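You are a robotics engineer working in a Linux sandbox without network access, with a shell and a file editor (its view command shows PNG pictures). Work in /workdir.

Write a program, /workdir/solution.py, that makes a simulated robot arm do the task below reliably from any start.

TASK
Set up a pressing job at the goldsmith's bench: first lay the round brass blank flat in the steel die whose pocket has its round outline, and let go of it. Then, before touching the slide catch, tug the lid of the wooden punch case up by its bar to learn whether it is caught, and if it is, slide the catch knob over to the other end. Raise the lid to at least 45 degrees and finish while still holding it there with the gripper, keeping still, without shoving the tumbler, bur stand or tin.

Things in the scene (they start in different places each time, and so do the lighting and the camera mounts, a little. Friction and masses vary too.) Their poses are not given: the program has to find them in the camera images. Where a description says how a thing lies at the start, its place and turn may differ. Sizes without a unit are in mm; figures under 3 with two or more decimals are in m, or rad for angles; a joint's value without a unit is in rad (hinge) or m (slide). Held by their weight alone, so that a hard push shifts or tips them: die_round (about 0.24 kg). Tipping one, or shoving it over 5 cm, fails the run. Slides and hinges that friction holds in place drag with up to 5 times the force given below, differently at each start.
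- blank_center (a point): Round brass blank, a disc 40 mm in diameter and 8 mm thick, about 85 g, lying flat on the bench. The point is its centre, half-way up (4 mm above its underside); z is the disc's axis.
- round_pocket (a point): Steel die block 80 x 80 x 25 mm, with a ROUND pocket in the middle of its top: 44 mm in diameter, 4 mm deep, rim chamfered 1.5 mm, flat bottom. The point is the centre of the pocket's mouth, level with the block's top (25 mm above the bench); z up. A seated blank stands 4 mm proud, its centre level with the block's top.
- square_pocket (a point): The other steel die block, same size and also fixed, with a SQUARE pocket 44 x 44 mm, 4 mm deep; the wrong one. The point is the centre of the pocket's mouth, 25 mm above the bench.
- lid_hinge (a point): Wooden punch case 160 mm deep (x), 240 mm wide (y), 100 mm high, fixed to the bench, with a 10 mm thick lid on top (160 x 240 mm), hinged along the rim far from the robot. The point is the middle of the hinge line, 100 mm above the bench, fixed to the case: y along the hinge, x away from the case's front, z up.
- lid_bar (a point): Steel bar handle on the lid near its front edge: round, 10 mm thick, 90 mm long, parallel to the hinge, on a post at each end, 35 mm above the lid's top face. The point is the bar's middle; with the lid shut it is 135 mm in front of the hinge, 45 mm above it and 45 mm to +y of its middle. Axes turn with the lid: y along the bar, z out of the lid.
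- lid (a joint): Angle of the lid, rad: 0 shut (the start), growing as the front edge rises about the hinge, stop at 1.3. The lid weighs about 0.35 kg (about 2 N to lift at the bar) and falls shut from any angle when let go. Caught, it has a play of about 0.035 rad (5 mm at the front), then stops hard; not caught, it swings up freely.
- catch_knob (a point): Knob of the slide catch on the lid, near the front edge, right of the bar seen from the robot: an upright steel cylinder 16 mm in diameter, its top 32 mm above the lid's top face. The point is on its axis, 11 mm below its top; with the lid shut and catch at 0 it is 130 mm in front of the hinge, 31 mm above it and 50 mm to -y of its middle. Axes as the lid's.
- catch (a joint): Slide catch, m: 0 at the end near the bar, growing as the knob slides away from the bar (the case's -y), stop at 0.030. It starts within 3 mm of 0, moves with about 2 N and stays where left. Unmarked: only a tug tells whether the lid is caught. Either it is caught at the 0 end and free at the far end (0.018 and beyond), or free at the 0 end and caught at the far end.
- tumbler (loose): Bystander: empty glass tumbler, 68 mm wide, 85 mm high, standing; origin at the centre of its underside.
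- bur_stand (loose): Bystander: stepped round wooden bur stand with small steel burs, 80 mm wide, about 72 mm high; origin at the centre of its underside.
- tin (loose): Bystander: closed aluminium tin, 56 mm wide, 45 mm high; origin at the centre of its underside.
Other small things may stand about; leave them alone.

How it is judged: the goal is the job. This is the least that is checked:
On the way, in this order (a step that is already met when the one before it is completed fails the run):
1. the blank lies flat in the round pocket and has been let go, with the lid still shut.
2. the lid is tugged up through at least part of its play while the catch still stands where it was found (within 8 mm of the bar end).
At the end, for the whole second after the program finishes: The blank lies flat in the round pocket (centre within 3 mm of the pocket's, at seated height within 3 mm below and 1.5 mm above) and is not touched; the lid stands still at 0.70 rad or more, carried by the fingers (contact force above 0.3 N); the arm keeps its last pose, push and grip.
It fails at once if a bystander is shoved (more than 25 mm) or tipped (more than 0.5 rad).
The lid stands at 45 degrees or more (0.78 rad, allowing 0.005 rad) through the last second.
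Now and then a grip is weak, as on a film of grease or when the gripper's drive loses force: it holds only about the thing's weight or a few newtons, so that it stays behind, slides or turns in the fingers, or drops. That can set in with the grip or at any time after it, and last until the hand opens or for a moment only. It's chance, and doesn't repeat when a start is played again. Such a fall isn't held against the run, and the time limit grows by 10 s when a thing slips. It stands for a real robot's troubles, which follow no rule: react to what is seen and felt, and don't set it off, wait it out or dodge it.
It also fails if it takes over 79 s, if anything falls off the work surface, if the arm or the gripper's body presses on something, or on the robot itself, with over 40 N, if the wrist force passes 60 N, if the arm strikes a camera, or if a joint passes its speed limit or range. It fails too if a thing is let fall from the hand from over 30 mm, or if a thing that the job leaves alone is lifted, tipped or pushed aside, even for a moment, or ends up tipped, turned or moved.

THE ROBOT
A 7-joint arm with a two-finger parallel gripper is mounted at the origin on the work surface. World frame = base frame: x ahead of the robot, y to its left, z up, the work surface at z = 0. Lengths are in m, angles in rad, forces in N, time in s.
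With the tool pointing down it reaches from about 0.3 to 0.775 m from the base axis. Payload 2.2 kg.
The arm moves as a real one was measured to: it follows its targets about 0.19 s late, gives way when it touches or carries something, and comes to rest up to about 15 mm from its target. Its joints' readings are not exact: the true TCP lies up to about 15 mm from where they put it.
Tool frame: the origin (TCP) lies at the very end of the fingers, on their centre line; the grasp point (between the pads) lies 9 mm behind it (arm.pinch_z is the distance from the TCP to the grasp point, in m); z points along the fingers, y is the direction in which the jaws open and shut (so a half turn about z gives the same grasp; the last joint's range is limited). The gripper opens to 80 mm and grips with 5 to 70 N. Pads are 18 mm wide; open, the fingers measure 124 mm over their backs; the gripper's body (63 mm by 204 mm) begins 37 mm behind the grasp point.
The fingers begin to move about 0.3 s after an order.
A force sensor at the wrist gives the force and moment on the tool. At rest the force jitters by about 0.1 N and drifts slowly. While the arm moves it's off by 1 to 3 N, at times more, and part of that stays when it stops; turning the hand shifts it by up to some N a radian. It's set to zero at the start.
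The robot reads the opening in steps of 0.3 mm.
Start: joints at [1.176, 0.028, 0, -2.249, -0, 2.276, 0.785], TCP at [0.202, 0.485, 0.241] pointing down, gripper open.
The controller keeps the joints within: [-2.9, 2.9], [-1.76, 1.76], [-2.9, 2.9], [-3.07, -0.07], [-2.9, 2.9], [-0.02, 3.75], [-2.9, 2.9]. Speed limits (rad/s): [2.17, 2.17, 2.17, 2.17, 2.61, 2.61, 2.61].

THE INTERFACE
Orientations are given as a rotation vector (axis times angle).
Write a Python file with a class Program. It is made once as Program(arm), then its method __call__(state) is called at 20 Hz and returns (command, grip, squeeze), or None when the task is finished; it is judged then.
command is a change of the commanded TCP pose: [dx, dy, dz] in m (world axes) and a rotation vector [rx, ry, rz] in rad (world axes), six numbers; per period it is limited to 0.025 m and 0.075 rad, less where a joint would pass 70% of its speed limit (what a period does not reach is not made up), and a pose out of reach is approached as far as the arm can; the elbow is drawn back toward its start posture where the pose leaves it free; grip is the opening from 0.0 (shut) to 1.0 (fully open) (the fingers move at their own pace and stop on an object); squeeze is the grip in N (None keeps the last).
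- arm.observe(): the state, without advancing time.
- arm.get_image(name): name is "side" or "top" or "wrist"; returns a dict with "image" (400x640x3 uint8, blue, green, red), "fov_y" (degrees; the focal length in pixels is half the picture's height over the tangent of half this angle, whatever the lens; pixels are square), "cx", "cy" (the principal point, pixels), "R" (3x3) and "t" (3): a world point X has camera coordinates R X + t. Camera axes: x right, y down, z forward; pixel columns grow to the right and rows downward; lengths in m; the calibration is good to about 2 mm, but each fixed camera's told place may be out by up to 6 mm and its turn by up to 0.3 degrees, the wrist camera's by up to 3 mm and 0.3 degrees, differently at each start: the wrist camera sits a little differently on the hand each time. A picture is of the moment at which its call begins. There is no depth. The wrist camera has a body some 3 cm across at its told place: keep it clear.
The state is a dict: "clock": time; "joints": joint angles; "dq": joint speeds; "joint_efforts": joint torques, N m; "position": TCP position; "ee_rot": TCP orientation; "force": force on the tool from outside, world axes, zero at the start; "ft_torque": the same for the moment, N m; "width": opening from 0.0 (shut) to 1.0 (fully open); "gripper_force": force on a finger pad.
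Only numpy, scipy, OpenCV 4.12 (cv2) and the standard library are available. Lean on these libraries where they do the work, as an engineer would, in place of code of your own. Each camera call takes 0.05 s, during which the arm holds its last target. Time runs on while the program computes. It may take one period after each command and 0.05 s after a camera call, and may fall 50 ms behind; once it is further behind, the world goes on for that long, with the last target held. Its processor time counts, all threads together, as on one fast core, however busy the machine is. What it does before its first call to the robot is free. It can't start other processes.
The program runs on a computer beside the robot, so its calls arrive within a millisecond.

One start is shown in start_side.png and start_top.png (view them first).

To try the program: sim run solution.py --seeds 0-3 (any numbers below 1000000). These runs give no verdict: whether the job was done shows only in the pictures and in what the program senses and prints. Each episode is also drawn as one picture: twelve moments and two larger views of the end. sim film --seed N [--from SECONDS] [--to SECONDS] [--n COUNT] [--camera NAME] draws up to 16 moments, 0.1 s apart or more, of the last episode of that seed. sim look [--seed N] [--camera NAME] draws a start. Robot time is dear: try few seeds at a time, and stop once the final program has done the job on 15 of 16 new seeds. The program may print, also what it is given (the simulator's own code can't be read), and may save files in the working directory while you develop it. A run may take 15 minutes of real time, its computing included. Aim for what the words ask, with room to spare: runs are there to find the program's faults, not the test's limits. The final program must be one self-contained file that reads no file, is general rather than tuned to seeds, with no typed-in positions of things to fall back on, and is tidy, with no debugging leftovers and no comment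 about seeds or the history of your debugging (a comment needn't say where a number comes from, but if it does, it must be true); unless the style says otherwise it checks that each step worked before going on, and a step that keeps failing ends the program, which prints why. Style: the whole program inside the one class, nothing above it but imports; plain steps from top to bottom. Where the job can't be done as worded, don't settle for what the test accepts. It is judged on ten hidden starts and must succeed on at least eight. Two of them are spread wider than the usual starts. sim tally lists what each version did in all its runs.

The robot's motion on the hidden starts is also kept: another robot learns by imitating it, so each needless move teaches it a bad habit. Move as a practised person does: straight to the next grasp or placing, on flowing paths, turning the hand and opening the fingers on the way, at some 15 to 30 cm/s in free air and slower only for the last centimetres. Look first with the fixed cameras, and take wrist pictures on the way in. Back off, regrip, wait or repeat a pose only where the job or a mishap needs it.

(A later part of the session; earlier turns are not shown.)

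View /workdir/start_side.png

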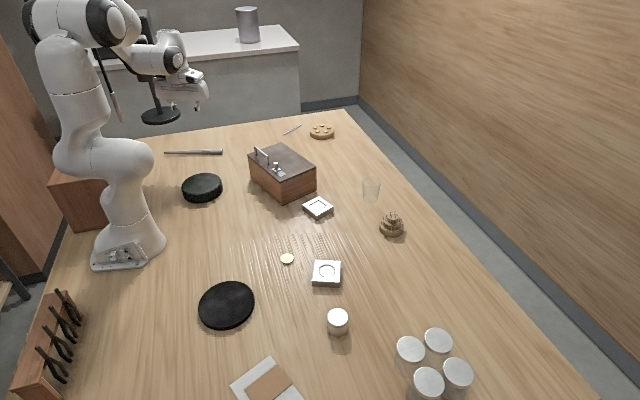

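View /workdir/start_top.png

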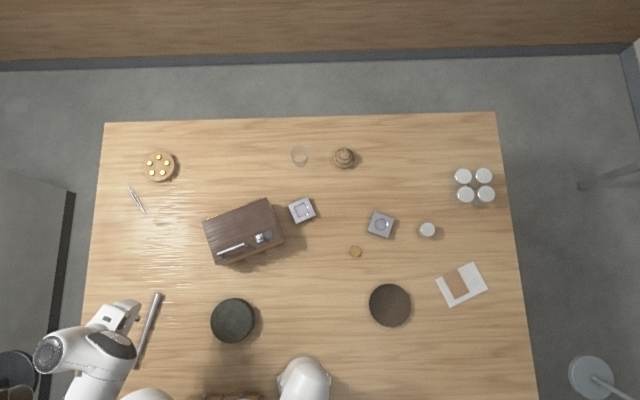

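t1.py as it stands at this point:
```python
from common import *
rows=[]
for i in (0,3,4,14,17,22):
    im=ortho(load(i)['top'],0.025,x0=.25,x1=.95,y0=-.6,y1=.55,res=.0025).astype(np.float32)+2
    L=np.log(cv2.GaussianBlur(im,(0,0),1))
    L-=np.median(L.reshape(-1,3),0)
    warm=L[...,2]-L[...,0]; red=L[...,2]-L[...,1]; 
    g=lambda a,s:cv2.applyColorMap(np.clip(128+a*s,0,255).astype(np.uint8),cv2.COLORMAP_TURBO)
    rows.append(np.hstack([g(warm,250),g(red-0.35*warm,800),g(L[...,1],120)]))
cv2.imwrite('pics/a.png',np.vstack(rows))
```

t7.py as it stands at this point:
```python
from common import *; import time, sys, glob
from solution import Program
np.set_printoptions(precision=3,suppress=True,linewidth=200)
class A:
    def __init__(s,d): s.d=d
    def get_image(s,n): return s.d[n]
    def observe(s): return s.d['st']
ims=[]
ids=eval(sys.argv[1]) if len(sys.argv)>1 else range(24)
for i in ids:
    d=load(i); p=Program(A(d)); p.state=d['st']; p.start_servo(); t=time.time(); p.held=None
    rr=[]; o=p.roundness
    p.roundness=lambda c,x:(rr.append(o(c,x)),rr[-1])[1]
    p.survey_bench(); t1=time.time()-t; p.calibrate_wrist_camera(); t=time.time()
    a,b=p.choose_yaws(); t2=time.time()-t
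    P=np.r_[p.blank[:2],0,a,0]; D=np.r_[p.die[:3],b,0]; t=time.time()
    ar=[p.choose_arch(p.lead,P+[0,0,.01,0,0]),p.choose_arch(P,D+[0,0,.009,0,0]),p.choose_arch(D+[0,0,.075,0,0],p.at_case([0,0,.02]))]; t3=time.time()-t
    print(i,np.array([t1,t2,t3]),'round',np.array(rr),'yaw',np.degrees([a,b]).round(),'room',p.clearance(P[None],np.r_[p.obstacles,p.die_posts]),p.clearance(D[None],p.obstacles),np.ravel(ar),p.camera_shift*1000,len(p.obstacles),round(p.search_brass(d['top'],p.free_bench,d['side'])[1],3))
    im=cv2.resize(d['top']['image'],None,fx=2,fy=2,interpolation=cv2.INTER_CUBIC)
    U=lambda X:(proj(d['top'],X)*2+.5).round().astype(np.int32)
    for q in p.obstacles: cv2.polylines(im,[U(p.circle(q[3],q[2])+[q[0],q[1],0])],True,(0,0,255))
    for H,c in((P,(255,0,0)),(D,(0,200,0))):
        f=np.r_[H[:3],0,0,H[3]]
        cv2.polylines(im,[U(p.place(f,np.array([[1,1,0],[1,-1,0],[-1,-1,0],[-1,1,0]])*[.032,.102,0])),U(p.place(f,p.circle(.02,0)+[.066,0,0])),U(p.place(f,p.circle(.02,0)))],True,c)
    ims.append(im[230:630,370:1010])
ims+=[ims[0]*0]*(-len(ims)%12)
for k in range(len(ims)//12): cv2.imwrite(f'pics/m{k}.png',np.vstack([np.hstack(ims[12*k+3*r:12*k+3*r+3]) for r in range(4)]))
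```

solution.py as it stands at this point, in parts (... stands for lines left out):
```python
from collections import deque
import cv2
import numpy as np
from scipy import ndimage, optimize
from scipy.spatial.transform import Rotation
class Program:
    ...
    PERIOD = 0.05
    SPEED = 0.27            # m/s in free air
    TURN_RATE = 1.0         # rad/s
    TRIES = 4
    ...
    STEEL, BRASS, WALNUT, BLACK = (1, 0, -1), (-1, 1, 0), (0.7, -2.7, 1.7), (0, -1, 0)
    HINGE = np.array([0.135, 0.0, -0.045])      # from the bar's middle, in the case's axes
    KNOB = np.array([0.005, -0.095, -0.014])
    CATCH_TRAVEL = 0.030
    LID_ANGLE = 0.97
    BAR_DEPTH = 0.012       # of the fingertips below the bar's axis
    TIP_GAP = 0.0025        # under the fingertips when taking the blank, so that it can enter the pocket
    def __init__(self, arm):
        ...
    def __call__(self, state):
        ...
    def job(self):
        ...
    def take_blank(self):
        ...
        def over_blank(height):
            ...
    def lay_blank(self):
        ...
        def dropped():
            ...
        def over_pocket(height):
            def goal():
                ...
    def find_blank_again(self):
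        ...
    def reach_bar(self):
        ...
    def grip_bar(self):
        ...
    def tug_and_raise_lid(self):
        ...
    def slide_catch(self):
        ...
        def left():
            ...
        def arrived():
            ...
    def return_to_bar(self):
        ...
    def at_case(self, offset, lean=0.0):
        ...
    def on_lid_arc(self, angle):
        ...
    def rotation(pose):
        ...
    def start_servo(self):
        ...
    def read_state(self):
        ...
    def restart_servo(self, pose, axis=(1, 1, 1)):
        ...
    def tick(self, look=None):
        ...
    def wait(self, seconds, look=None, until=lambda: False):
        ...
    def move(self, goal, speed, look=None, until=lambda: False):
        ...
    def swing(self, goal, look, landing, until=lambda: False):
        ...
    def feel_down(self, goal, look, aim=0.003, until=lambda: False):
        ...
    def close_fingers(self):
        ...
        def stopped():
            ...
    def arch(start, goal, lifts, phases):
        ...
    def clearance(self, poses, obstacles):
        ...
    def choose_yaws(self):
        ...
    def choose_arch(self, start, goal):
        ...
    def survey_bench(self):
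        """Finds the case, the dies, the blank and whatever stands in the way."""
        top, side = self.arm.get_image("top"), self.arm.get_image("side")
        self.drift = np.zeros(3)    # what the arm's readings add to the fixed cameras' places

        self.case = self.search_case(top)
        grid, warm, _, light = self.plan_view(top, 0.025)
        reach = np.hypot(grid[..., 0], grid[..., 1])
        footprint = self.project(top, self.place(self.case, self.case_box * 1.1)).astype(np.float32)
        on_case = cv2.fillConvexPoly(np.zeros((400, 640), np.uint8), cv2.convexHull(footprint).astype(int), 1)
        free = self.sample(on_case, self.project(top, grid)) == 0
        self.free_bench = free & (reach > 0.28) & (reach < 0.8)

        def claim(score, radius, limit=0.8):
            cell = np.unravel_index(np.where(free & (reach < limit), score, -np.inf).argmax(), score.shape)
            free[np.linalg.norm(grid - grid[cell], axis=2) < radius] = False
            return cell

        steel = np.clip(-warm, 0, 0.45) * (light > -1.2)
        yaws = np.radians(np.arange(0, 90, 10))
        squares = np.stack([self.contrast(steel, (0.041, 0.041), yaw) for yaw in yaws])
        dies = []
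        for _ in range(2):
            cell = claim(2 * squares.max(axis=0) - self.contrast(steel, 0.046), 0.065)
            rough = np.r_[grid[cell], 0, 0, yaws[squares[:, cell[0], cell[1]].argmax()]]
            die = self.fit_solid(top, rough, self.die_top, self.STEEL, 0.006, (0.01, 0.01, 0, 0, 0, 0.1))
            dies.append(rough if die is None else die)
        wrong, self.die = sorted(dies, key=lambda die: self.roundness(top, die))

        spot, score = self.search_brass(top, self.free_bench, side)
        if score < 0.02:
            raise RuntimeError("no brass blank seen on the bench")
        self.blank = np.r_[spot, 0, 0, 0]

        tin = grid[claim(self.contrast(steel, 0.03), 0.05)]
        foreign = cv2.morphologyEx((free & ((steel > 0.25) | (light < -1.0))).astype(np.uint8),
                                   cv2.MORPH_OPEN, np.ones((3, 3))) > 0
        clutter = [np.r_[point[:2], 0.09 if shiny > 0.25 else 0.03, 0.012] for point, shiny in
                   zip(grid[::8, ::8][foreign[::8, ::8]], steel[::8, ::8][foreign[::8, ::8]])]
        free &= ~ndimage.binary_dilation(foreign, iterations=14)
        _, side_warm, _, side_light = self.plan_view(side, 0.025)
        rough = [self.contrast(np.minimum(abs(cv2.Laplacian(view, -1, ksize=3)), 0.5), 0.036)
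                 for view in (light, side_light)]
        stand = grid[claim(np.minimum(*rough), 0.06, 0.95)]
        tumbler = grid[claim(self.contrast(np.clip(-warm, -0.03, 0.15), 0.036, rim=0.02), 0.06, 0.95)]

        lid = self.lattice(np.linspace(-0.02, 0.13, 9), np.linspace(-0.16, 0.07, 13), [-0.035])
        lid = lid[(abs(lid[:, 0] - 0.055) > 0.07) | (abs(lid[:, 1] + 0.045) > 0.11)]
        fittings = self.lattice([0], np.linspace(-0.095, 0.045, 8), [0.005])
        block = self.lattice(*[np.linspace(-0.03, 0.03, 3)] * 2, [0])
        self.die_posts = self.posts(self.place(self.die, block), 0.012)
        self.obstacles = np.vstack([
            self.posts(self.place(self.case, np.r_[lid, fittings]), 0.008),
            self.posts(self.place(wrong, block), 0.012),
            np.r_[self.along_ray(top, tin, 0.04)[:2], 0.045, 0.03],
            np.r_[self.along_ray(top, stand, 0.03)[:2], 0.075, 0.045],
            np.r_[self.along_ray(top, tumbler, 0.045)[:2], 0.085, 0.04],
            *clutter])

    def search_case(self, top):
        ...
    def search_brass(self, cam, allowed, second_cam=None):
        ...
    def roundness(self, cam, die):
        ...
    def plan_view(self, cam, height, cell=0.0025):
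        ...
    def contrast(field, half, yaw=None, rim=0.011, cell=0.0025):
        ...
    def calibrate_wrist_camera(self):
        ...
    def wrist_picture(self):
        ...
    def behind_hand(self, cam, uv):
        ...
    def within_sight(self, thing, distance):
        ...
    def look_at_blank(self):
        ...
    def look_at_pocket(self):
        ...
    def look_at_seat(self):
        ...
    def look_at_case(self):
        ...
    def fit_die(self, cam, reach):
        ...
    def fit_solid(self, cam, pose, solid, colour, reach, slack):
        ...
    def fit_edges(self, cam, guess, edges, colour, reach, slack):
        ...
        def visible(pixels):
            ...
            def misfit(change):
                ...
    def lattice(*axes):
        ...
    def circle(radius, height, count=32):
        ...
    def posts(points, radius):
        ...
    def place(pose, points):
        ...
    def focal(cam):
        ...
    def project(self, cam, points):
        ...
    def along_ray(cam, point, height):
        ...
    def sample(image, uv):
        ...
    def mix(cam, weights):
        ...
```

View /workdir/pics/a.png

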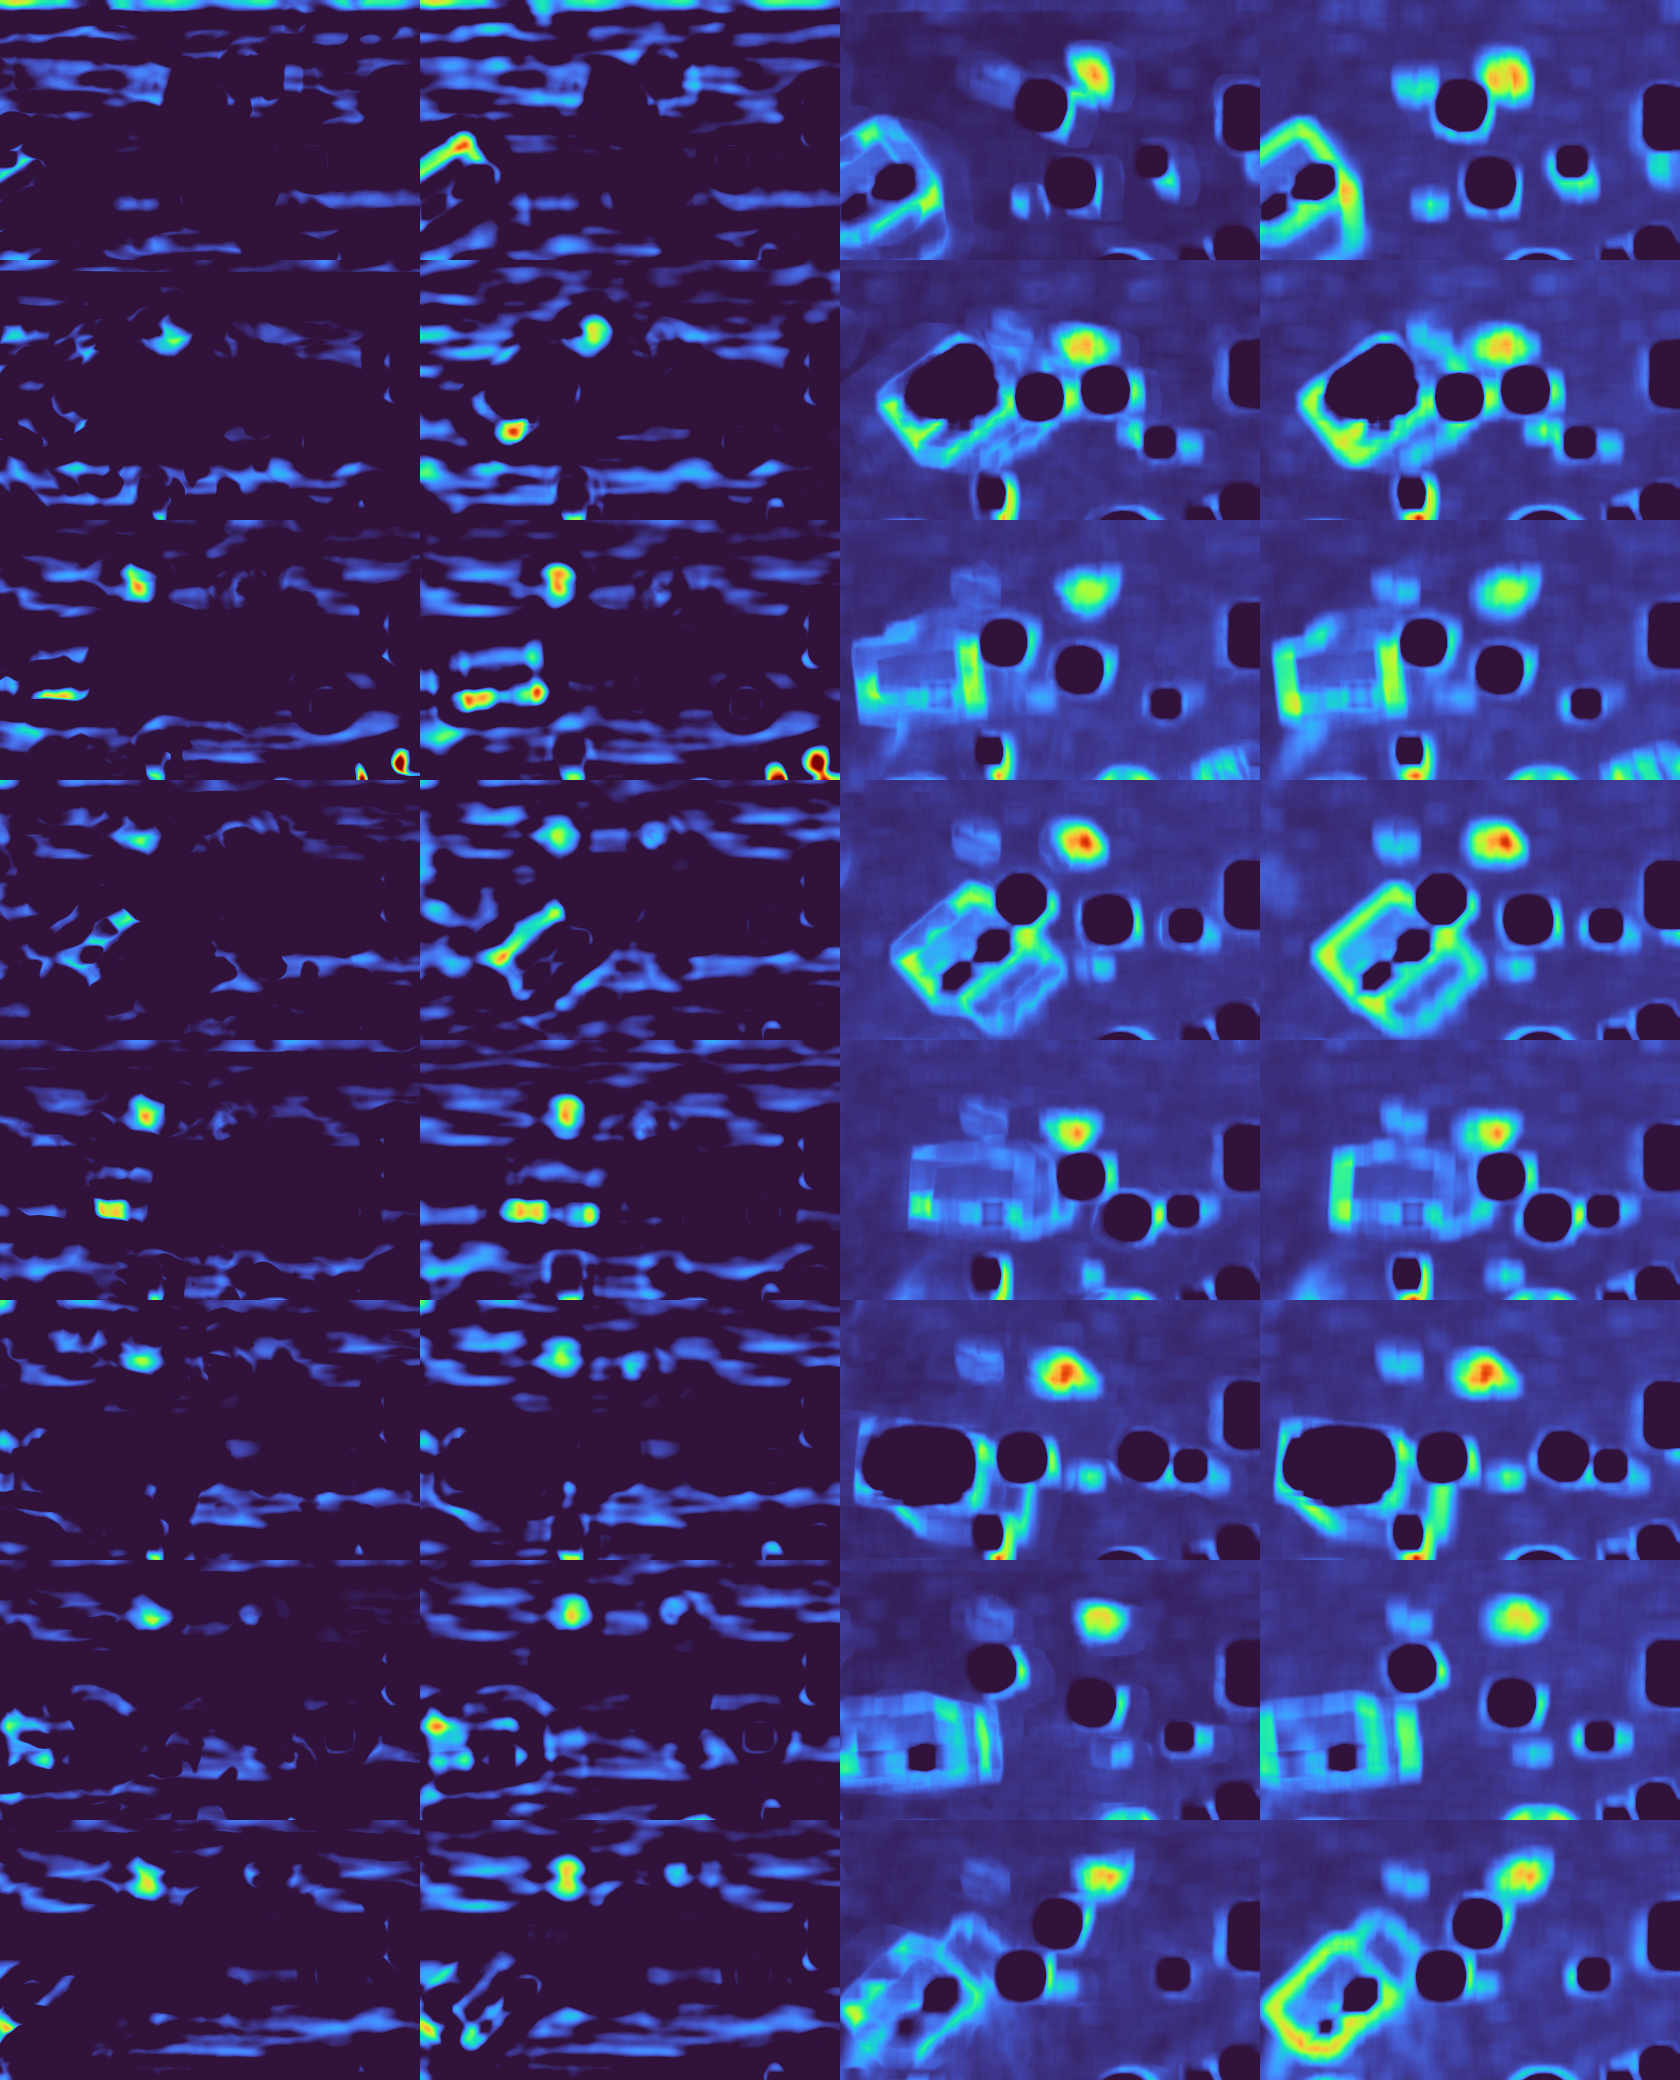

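```bash
cd /workdir; python3 - <<'E'
s=open('solution.py').read()
a=s.index("        free &= ~ndimage.binary_dilation(foreign"); b=s.index("        lid = self.lattice(np.linspace(-0.02")
s=s[:a]+'''
        # The wooden stand shows as edges across the bench's grain, the glass as a slightly grey patch.
        free &= ~ndimage.binary_dilation((steel > 0.2) | (light < -1.0) | (red > 0.08), iterations=6)
        edges = [cv2.blur(np.minimum(abs(cv2.Sobel(view, -1, 1, 0)), 0.5) * free, (25, 25))
                 for view in (light, self.plan_view(side, 0.025)[3])]
        grey = cv2.blur(np.clip(cv2.blur(warm, (81, 1)) - warm, -0.02, 0.1) * free * (light > -0.45), (25, 25))
        tall = []
        for score, height, radius in ((np.minimum(*edges), 0.075, 0.045), (grey, 0.085, 0.04)):
            cells = [claim(score, 0.07, 0.92) for _ in range(3)]
            tall += [np.r_[self.along_ray(top, grid[cell], height / 2)[:2], height, radius]
                     for cell in cells if score[cell] > 0.75 * score[cells[0]]]
            for cell in cells[1:]:
                free |= np.linalg.norm(grid - grid[cell], axis=2) < 0.07

'''+s[b:]
s=s.replace("""            np.r_[self.along_ray(top, stand, 0.03)[:2], 0.075, 0.045],
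            np.r_[self.along_ray(top, tumbler, 0.045)[:2], 0.085, 0.04],
            *clutter])""","            *tall, *clutter])")
s=s.replace("grid, warm, _, light = self.plan_view(top, 0.025)","grid, warm, red, light = self.plan_view(top, 0.025)")
s=s.replace('''            cells = [claim(score, 0.07, 0.92) for _ in range(3)]
            tall += [np.r_[self.along_ray(top, grid[cell], height / 2)[:2], height, radius]
                     for cell in cells if score[cell] > 0.75 * score[cells[0]]]
            for cell in cells[1:]:
                free |= np.linalg.norm(grid - grid[cell], axis=2) < 0.07
''','''            score = score * near_work
            peaks = (score == ndimage.maximum_filter(score, 41)) & (score > 0.75 * score.max())
            tall += [np.r_[self.along_ray(top, point, height / 2)[:2], height, radius] for point in grid[peaks]]
''').replace("        tall = []\n","        near_work = free & (np.linalg.norm(grid - (self.die[:3] + spot) / 2, axis=2) < 0.42) & (reach < 0.92)\n        tall = []\n")
open('solution.py','w').write(s)
E
OMP_NUM_THREADS=1 python3 t7.py | cut -c1-130
```

View /workdir/pics/m0.png

View /workdir/pics/m1.png

```text
0 [0.282 0.002 0.004] round [ 0.248 -0.358] yaw [21. 29.] room [0.02] [0.025] [0.    0.08  0.204 0.08  0.105 0.08 ] [-1.046  1.039
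1 [0.273 0.002 0.003] round [ 0.481 -0.615] yaw [100. 106.] room [-0.015] [0.052] [0.    0.2   0.084 0.08  0.045 0.08 ] [-1.086 -2
2 [0.268 0.002 0.002] round [-0.308  0.444] yaw [87. 93.] room [0.061] [0.055] [0.    0.08  0.084 0.08  0.045 0.08 ] [-1.761  0.41
3 [0.273 0.002 0.005] round [0.054 0.581] yaw [54. 53.] room [0.02] [0.023] [0.    0.2   0.134 0.13  0.045 0.08 ] [ 0.781  0.272 -
4 [0.272 0.002 0.004] round [0.372 0.038] yaw [147. 137.] room [0.027] [0.008] [0.    0.08  0.084 0.2   0.105 0.08 ] [1.049 0.111 
5 [0.295 0.002 0.005] round [ 0.746 -0.714] yaw [ 75. 119.] room [-0.019] [0.019] [0.    0.2   0.134 0.08  0.045 0.08 ] [2.53  0.7
6 [0.278 0.002 0.008] round [ 0.234 -0.197] yaw [153. 148.] room [0.022] [0.016] [0.06  0.2   0.204 0.13  0.105 0.08 ] [ 0.094  1.
7 [0.278 0.002 0.003] round [ 0.331 -0.361] yaw [-19. -18.] room [0.017] [0.024] [0.    0.08  0.134 0.08  0.045 0.08 ] [ 0.508 -0.
8 [0.273 0.002 0.003] round [-0.096  0.493] yaw [60. 72.] room [0.025] [0.033] [0.    0.08  0.084 0.08  0.046 0.08 ] [-0.252 -1.09
9 [0.272 0.002 0.002] round [0.741 0.057] yaw [89. 93.] room [0.02] [0.025] [0.    0.08  0.084 0.08  0.045 0.08 ] [ 0.466  1.266 -
10 [0.442 0.002 0.002] round [ 0.233 -0.27 ] yaw [89. 98.] room [-0.011] [0.055] [0.    0.08  0.134 0.08  0.045 0.08 ] [-1.293 -1.
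11 [0.279 0.002 0.004] round [ 0.6   -0.323] yaw [79. 80.] room [0.023] [0.072] [0.    0.2   0.134 0.08  0.045 0.08 ] [-1.825  0.8
12 [0.275 0.002 0.006] round [0.518 0.043] yaw [90. 86.] room [0.02] [0.034] [0.    0.28  0.134 0.13  0.045 0.08 ] [ 1.553 -0.069 
13 [0.285 0.002 0.002] round [-0.169  0.458] yaw [105. 116.] room [0.02] [0.025] [0.    0.08  0.084 0.08  0.045 0.08 ] [ 0.411  1.
14 [0.279 0.002 0.006] round [ 0.54  -0.281] yaw [ 95. 152.] room [-0.018] [0.015] [0.    0.2   0.204 0.13  0.045 0.08 ] [-0.748  
15 [0.279 0.001 0.005] round [ 0.661 -0.449] yaw [90. 89.] room [-0.015] [0.014] [0.    0.2   0.204 0.13  0.105 0.08 ] [ 1.228 -2.
16 [0.275 0.002 0.005] round [ 0.671 -0.472] yaw [ 86. 134.] room [-0.018] [0.025] [0.    0.2   0.204 0.08  0.045 0.08 ] [-0.817 -
17 [0.273 0.001 0.003] round [ 0.566 -0.14 ] yaw [35. 25.] room [0.033] [0.024] [0.    0.13  0.084 0.08  0.106 0.08 ] [ 2.3   -0.6
18 [0.276 0.002 0.003] round [ 0.775 -0.266] yaw [75. 79.] room [0.047] [0.028] [0.    0.08  0.084 0.08  0.105 0.08 ] [-1.112  0.5
19 [0.273 0.002 0.002] round [0.6   0.194] yaw [50. 53.] room [0.024] [0.027] [0.    0.08  0.084 0.08  0.046 0.08 ] [-0.357 -1.334
20 [0.283 0.003 0.005] round [ 0.489 -0.302] yaw [107. 131.] room [0.02] [0.025] [0.06  0.08  0.084 0.08  0.105 0.08 ] [ 0.781  0.
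21 [0.278 0.003 0.005] round [-0.294  0.447] yaw [71. 77.] room [0.023] [0.061] [0.    0.08  0.084 0.08  0.045 0.08 ] [ 1.366  0.0
22 [0.426 0.002 0.004] round [ 0.808 -0.129] yaw [ 96. 105.] room [0.02] [0.045] [0.    0.2   0.084 0.08  0.045 0.08 ] [-1.21   0.
23 [0.304 0.002 0.008] round [ 0.532 -0.131] yaw [ 91. 102.] room [0.022] [0.022] [0.06  0.2   0.084 0.08  0.045 0.08 ] [ 0.042  0
```

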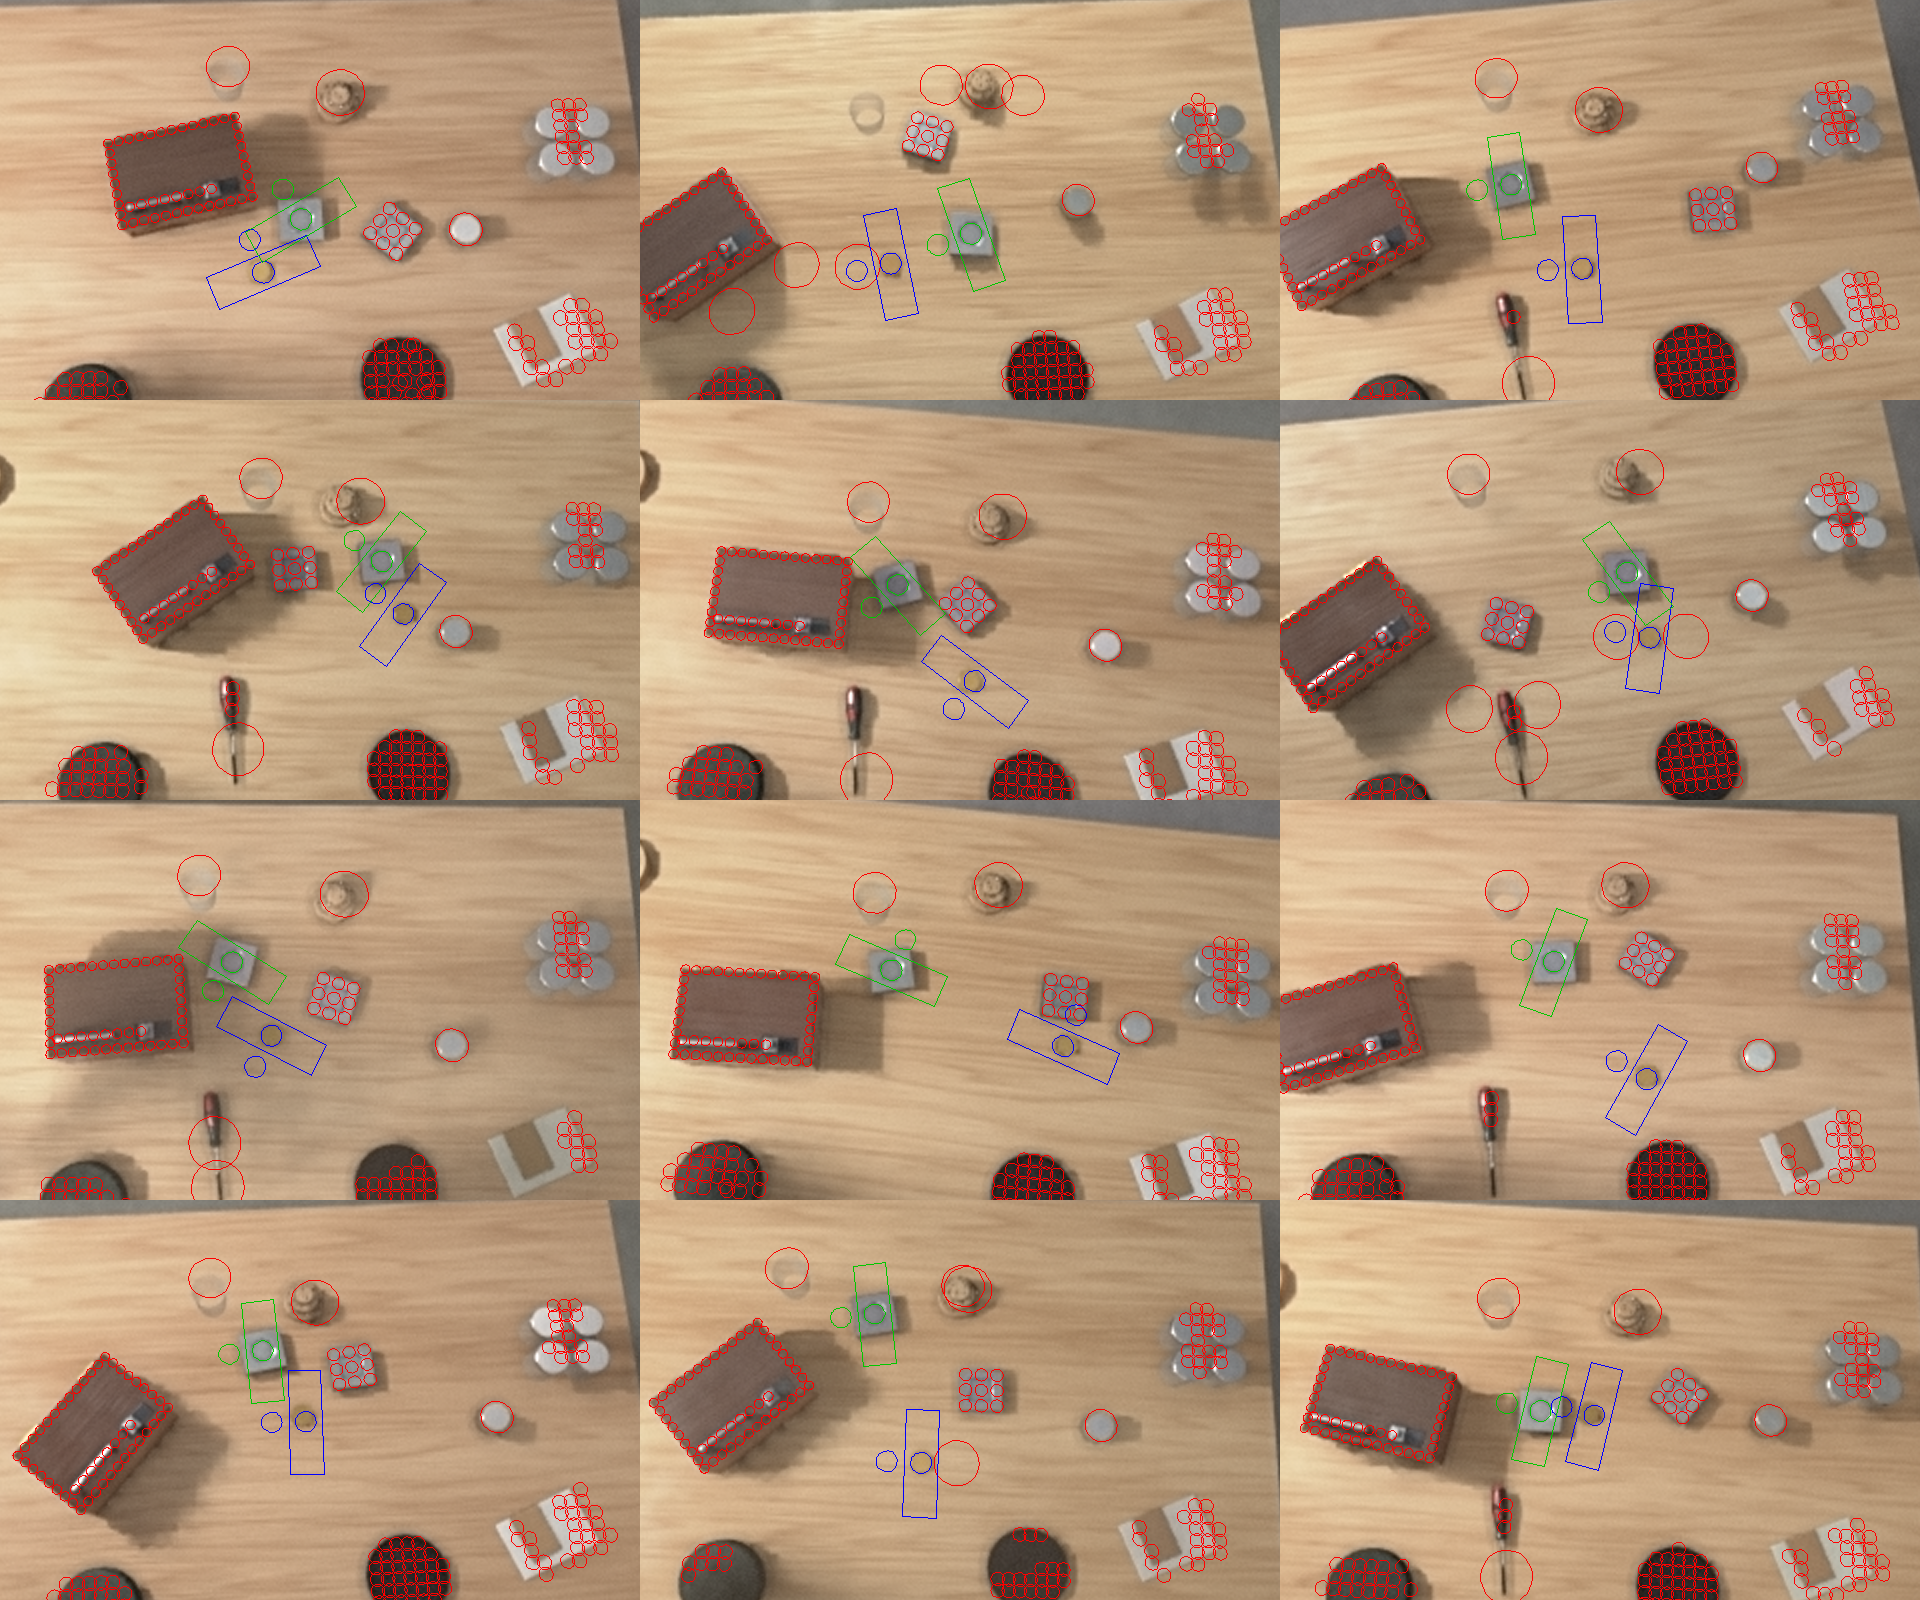

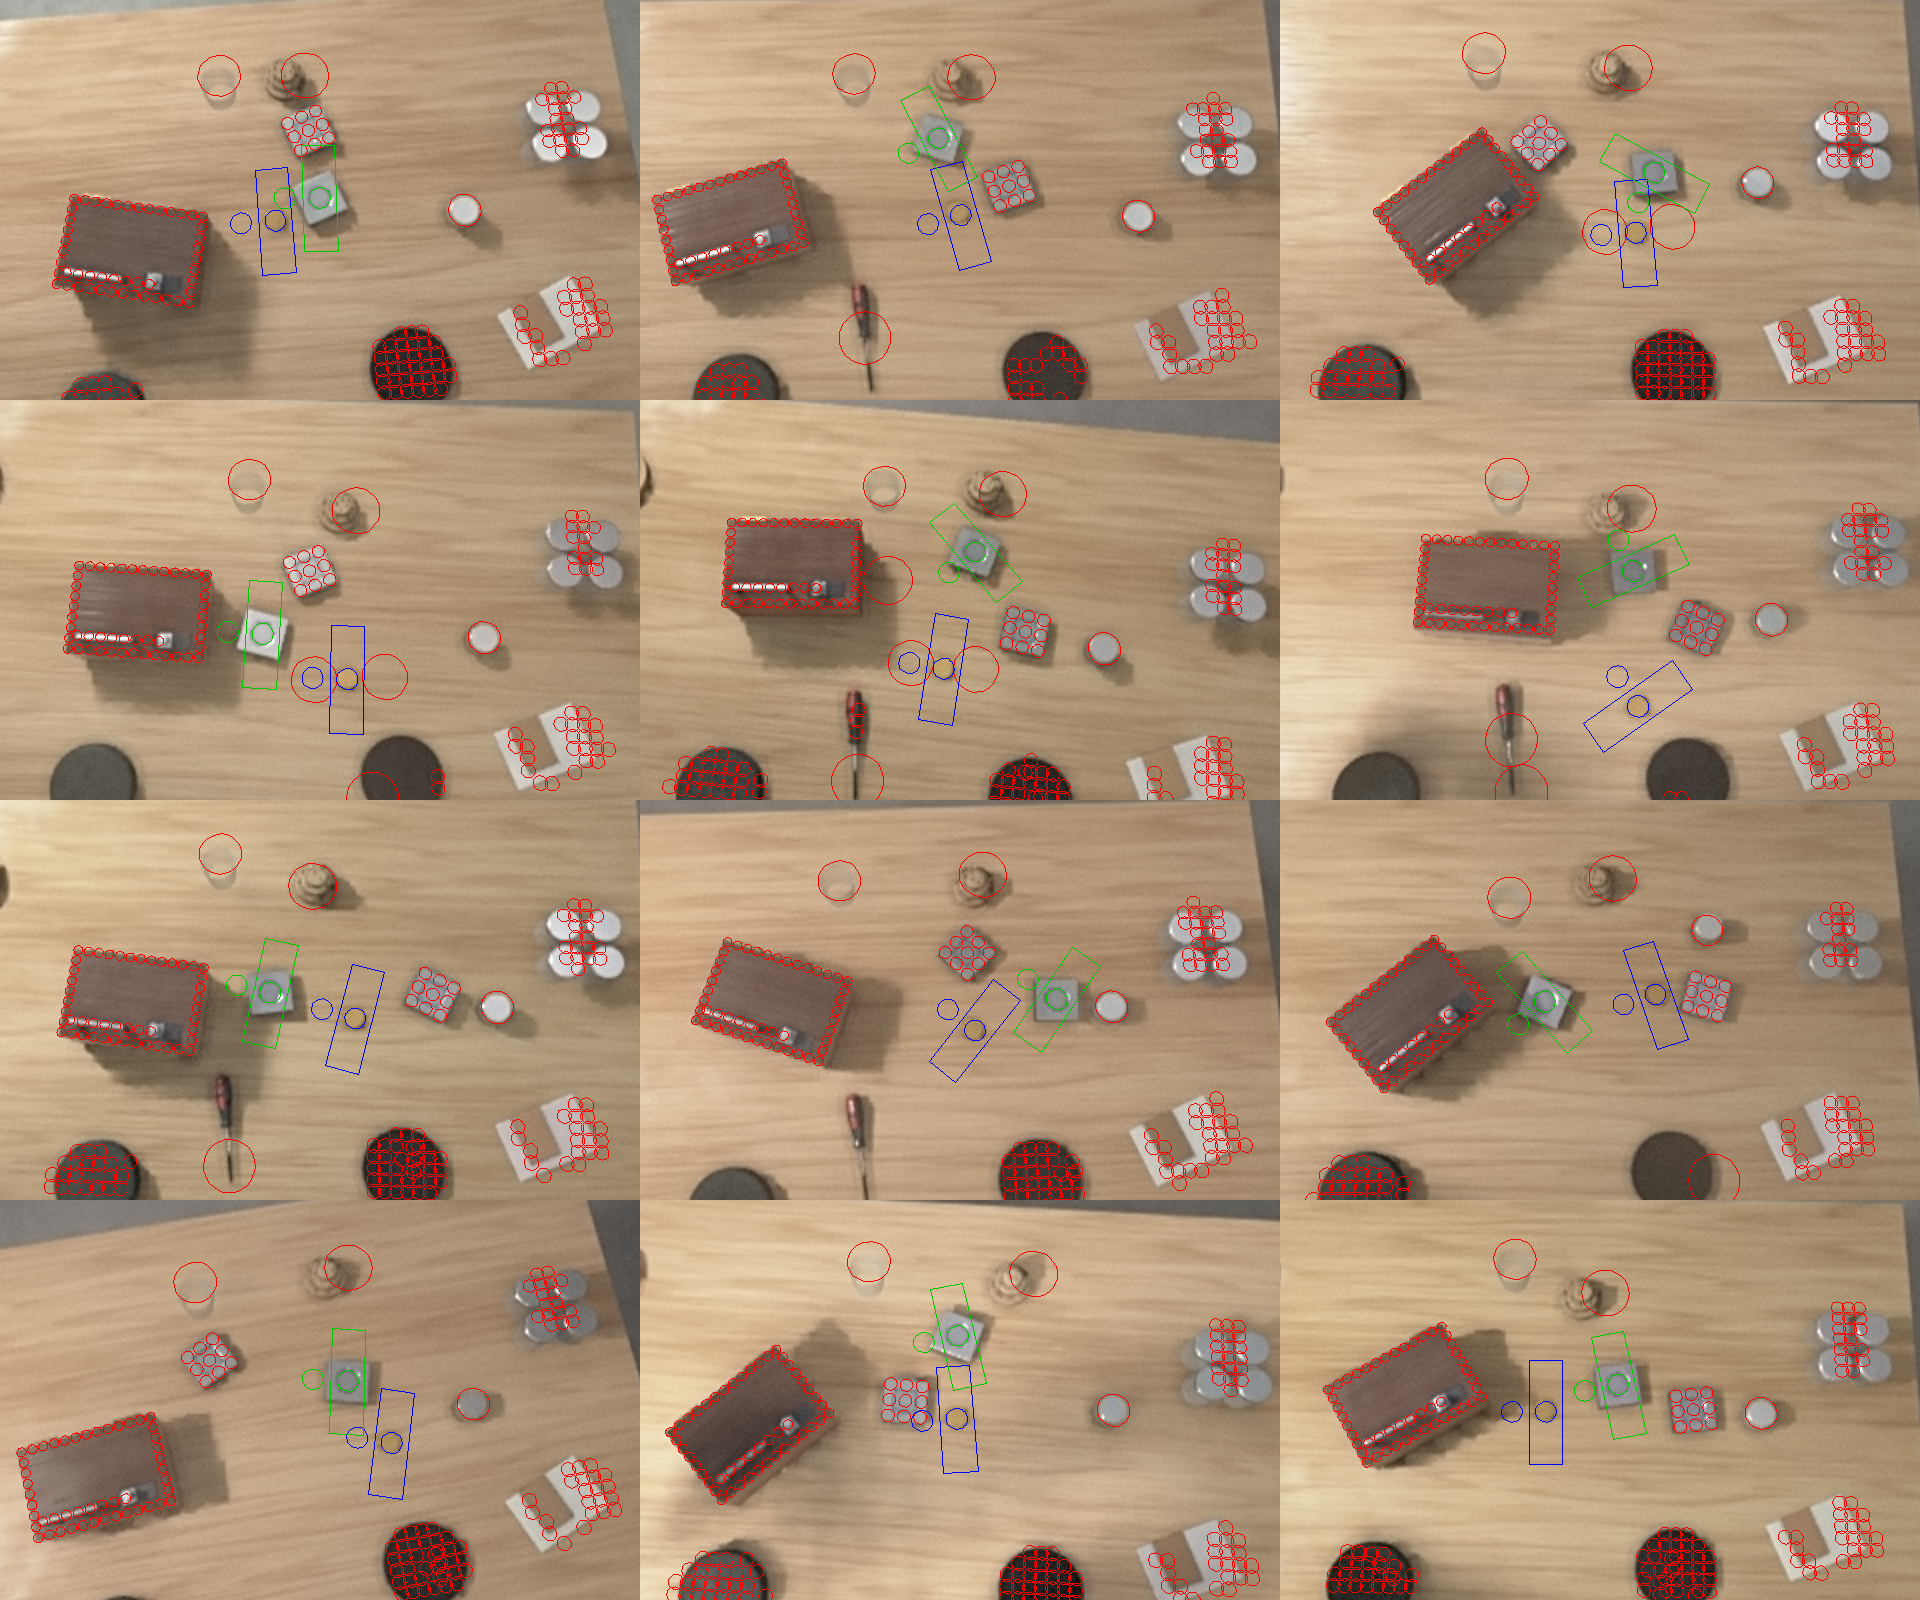

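```bash
cd /workdir; python3 - <<'E'
s=open('solution.py').read()
a=s.index("        # The wooden stand shows"); b=s.index("        lid = self.lattice(np.linspace(-0.02")
s=s[:a]+'''        # The wooden stand shows as a knot of edges, the glass as a patch greyer than the grain beside it.
        free &= ~ndimage.binary_dilation((steel > 0.2) | (light < -1.0) | (red > 0.08), iterations=6)
        free &= np.linalg.norm(grid - spot, axis=2) > 0.04
        edges = np.min([cv2.blur(np.minimum(abs(cv2.Sobel(light, -1, *axis)), 0.4) * free, (23, 23))
                        for axis in ((1, 0), (0, 1))], axis=0)
        grain = cv2.blur(warm * free, (101, 1)) / (cv2.blur(np.float32(free), (101, 1)) + 1e-3)
        grey = cv2.blur(np.clip(grain - warm, -0.02, 0.1) * free * (light > -0.45), (25, 25))
        near_work = free & (np.linalg.norm(grid - (self.die[:3] + spot) / 2, axis=2) < 0.42) & (reach < 0.92)
        tall = []
        for score, height, radius in ((edges * near_work, 0.075, 0.042), (grey * near_work, 0.085, 0.038)):
            peaks = (score == ndimage.maximum_filter(score, 41)) & (score > 0.75 * score.max())
            tall += [np.r_[self.along_ray(top, point, 0.7 * height)[:2], height, radius] for point in grid[peaks]]

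'''+s[b:]
open('solution.py','w').write(s)
E
OMP_NUM_THREADS=1 python3 t7.py | cut -c1-130;python3 -c "
import cv2,numpy as np
cv2.imwrite('pics/a.png',cv2.resize(np.hstack([cv2.imread(f'pics/m{k}.png') for k in (0,1)]),None,fx=.52,fy=.52,interpolation=cv2.INTER_AREA))"
```

View /workdir/pics/a.png

```text
0 [0.38  0.002 0.004] round [ 0.248 -0.358] yaw [21. 29.] room [0.02] [0.025] [0.    0.08  0.204 0.08  0.105 0.08 ] [-1.046  1.039
1 [0.275 0.002 0.002] round [ 0.481 -0.615] yaw [91. 97.] room [0.077] [0.039] [0.    0.08  0.084 0.08  0.045 0.08 ] [-1.086 -2.21
2 [0.305 0.002 0.002] round [-0.308  0.444] yaw [87. 93.] room [0.061] [0.05] [0.    0.08  0.084 0.08  0.045 0.08 ] [-1.761  0.414
3 [0.268 0.002 0.004] round [0.054 0.581] yaw [59. 71.] room [0.02] [0.025] [0.    0.13  0.134 0.13  0.045 0.08 ] [ 0.781  0.272 -
4 [0.263 0.002 0.003] round [0.372 0.038] yaw [ -68. -102.] room [0.02] [0.023] [0.    0.08  0.134 0.08  0.045 0.08 ] [1.049 0.111
5 [0.266 0.002 0.002] round [ 0.746 -0.714] yaw [42. 55.] room [0.025] [0.023] [0.    0.08  0.084 0.08  0.045 0.08 ] [2.53  0.779 
6 [0.274 0.002 0.008] round [ 0.234 -0.197] yaw [153. 148.] room [0.022] [0.016] [0.06  0.2   0.204 0.13  0.105 0.08 ] [ 0.094  1.
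7 [0.268 0.002 0.003] round [ 0.331 -0.361] yaw [151. 157.] room [0.012] [0.026] [0.    0.08  0.134 0.08  0.045 0.08 ] [ 0.508 -0.
8 [0.271 0.002 0.003] round [-0.096  0.493] yaw [60. 72.] room [0.025] [0.029] [0.    0.08  0.084 0.08  0.046 0.08 ] [-0.252 -1.09
9 [0.266 0.002 0.002] round [0.741 0.057] yaw [89. 93.] room [0.02] [0.022] [0.    0.08  0.084 0.08  0.045 0.08 ] [ 0.466  1.266 -
10 [0.267 0.003 0.004] round [ 0.233 -0.27 ] yaw [ 94. 102.] room [0.044] [0.052] [0.    0.08  0.084 0.08  0.045 0.08 ] [-1.293 -1
11 [0.399 0.002 0.004] round [ 0.6   -0.323] yaw [79. 80.] room [0.023] [0.072] [0.    0.2   0.134 0.08  0.045 0.08 ] [-1.825  0.8
12 [0.276 0.002 0.006] round [0.518 0.043] yaw [90. 86.] room [0.02] [0.034] [0.    0.28  0.134 0.13  0.045 0.08 ] [ 1.553 -0.069 
13 [0.44  0.002 0.004] round [-0.169  0.458] yaw [109. 121.] room [0.02] [0.026] [0.    0.08  0.084 0.08  0.045 0.08 ] [ 0.411  1.
14 [0.455 0.004 0.008] round [ 0.54  -0.281] yaw [141. 138.] room [0.022] [0.037] [0.    0.2   0.134 0.08  0.045 0.08 ] [-0.748  0
15 [0.453 0.002 0.004] round [ 0.661 -0.449] yaw [58. 57.] room [0.032] [0.016] [0.    0.08  0.084 0.08  0.105 0.08 ] [ 1.228 -2.5
16 [0.368 0.003 0.004] round [ 0.671 -0.472] yaw [-6.  1.] room [0.023] [0.02] [0.    0.08  0.084 0.08  0.045 0.08 ] [-0.817 -0.37
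17 [0.46  0.003 0.004] round [ 0.566 -0.14 ] yaw [22. 20.] room [0.014] [0.021] [0.    0.08  0.084 0.08  0.106 0.08 ] [ 2.3   -0.6
18 [0.299 0.002 0.003] round [ 0.775 -0.266] yaw [75. 79.] room [0.047] [0.028] [0.    0.08  0.084 0.08  0.105 0.08 ] [-1.112  0.5
19 [0.267 0.002 0.003] round [0.6   0.194] yaw [50. 53.] room [0.024] [0.027] [0.    0.08  0.084 0.08  0.046 0.08 ] [-0.357 -1.334
20 [0.274 0.002 0.003] round [ 0.489 -0.302] yaw [107. 131.] room [0.02] [0.025] [0.06  0.08  0.084 0.08  0.105 0.08 ] [ 0.781  0.
21 [0.317 0.002 0.002] round [-0.294  0.447] yaw [71. 77.] room [0.023] [0.069] [0.    0.08  0.084 0.08  0.045 0.08 ] [ 1.366  0.0
22 [0.388 0.003 0.007] round [ 0.808 -0.129] yaw [ 96. 105.] room [0.02] [0.045] [0.    0.2   0.084 0.08  0.045 0.08 ] [-1.21   0.
23 [0.461 0.003 0.012] round [ 0.532 -0.131] yaw [82. 74.] room [0.022] [0.023] [0.06  0.2   0.084 0.08  0.045 0.08 ] [ 0.042  0.1
```

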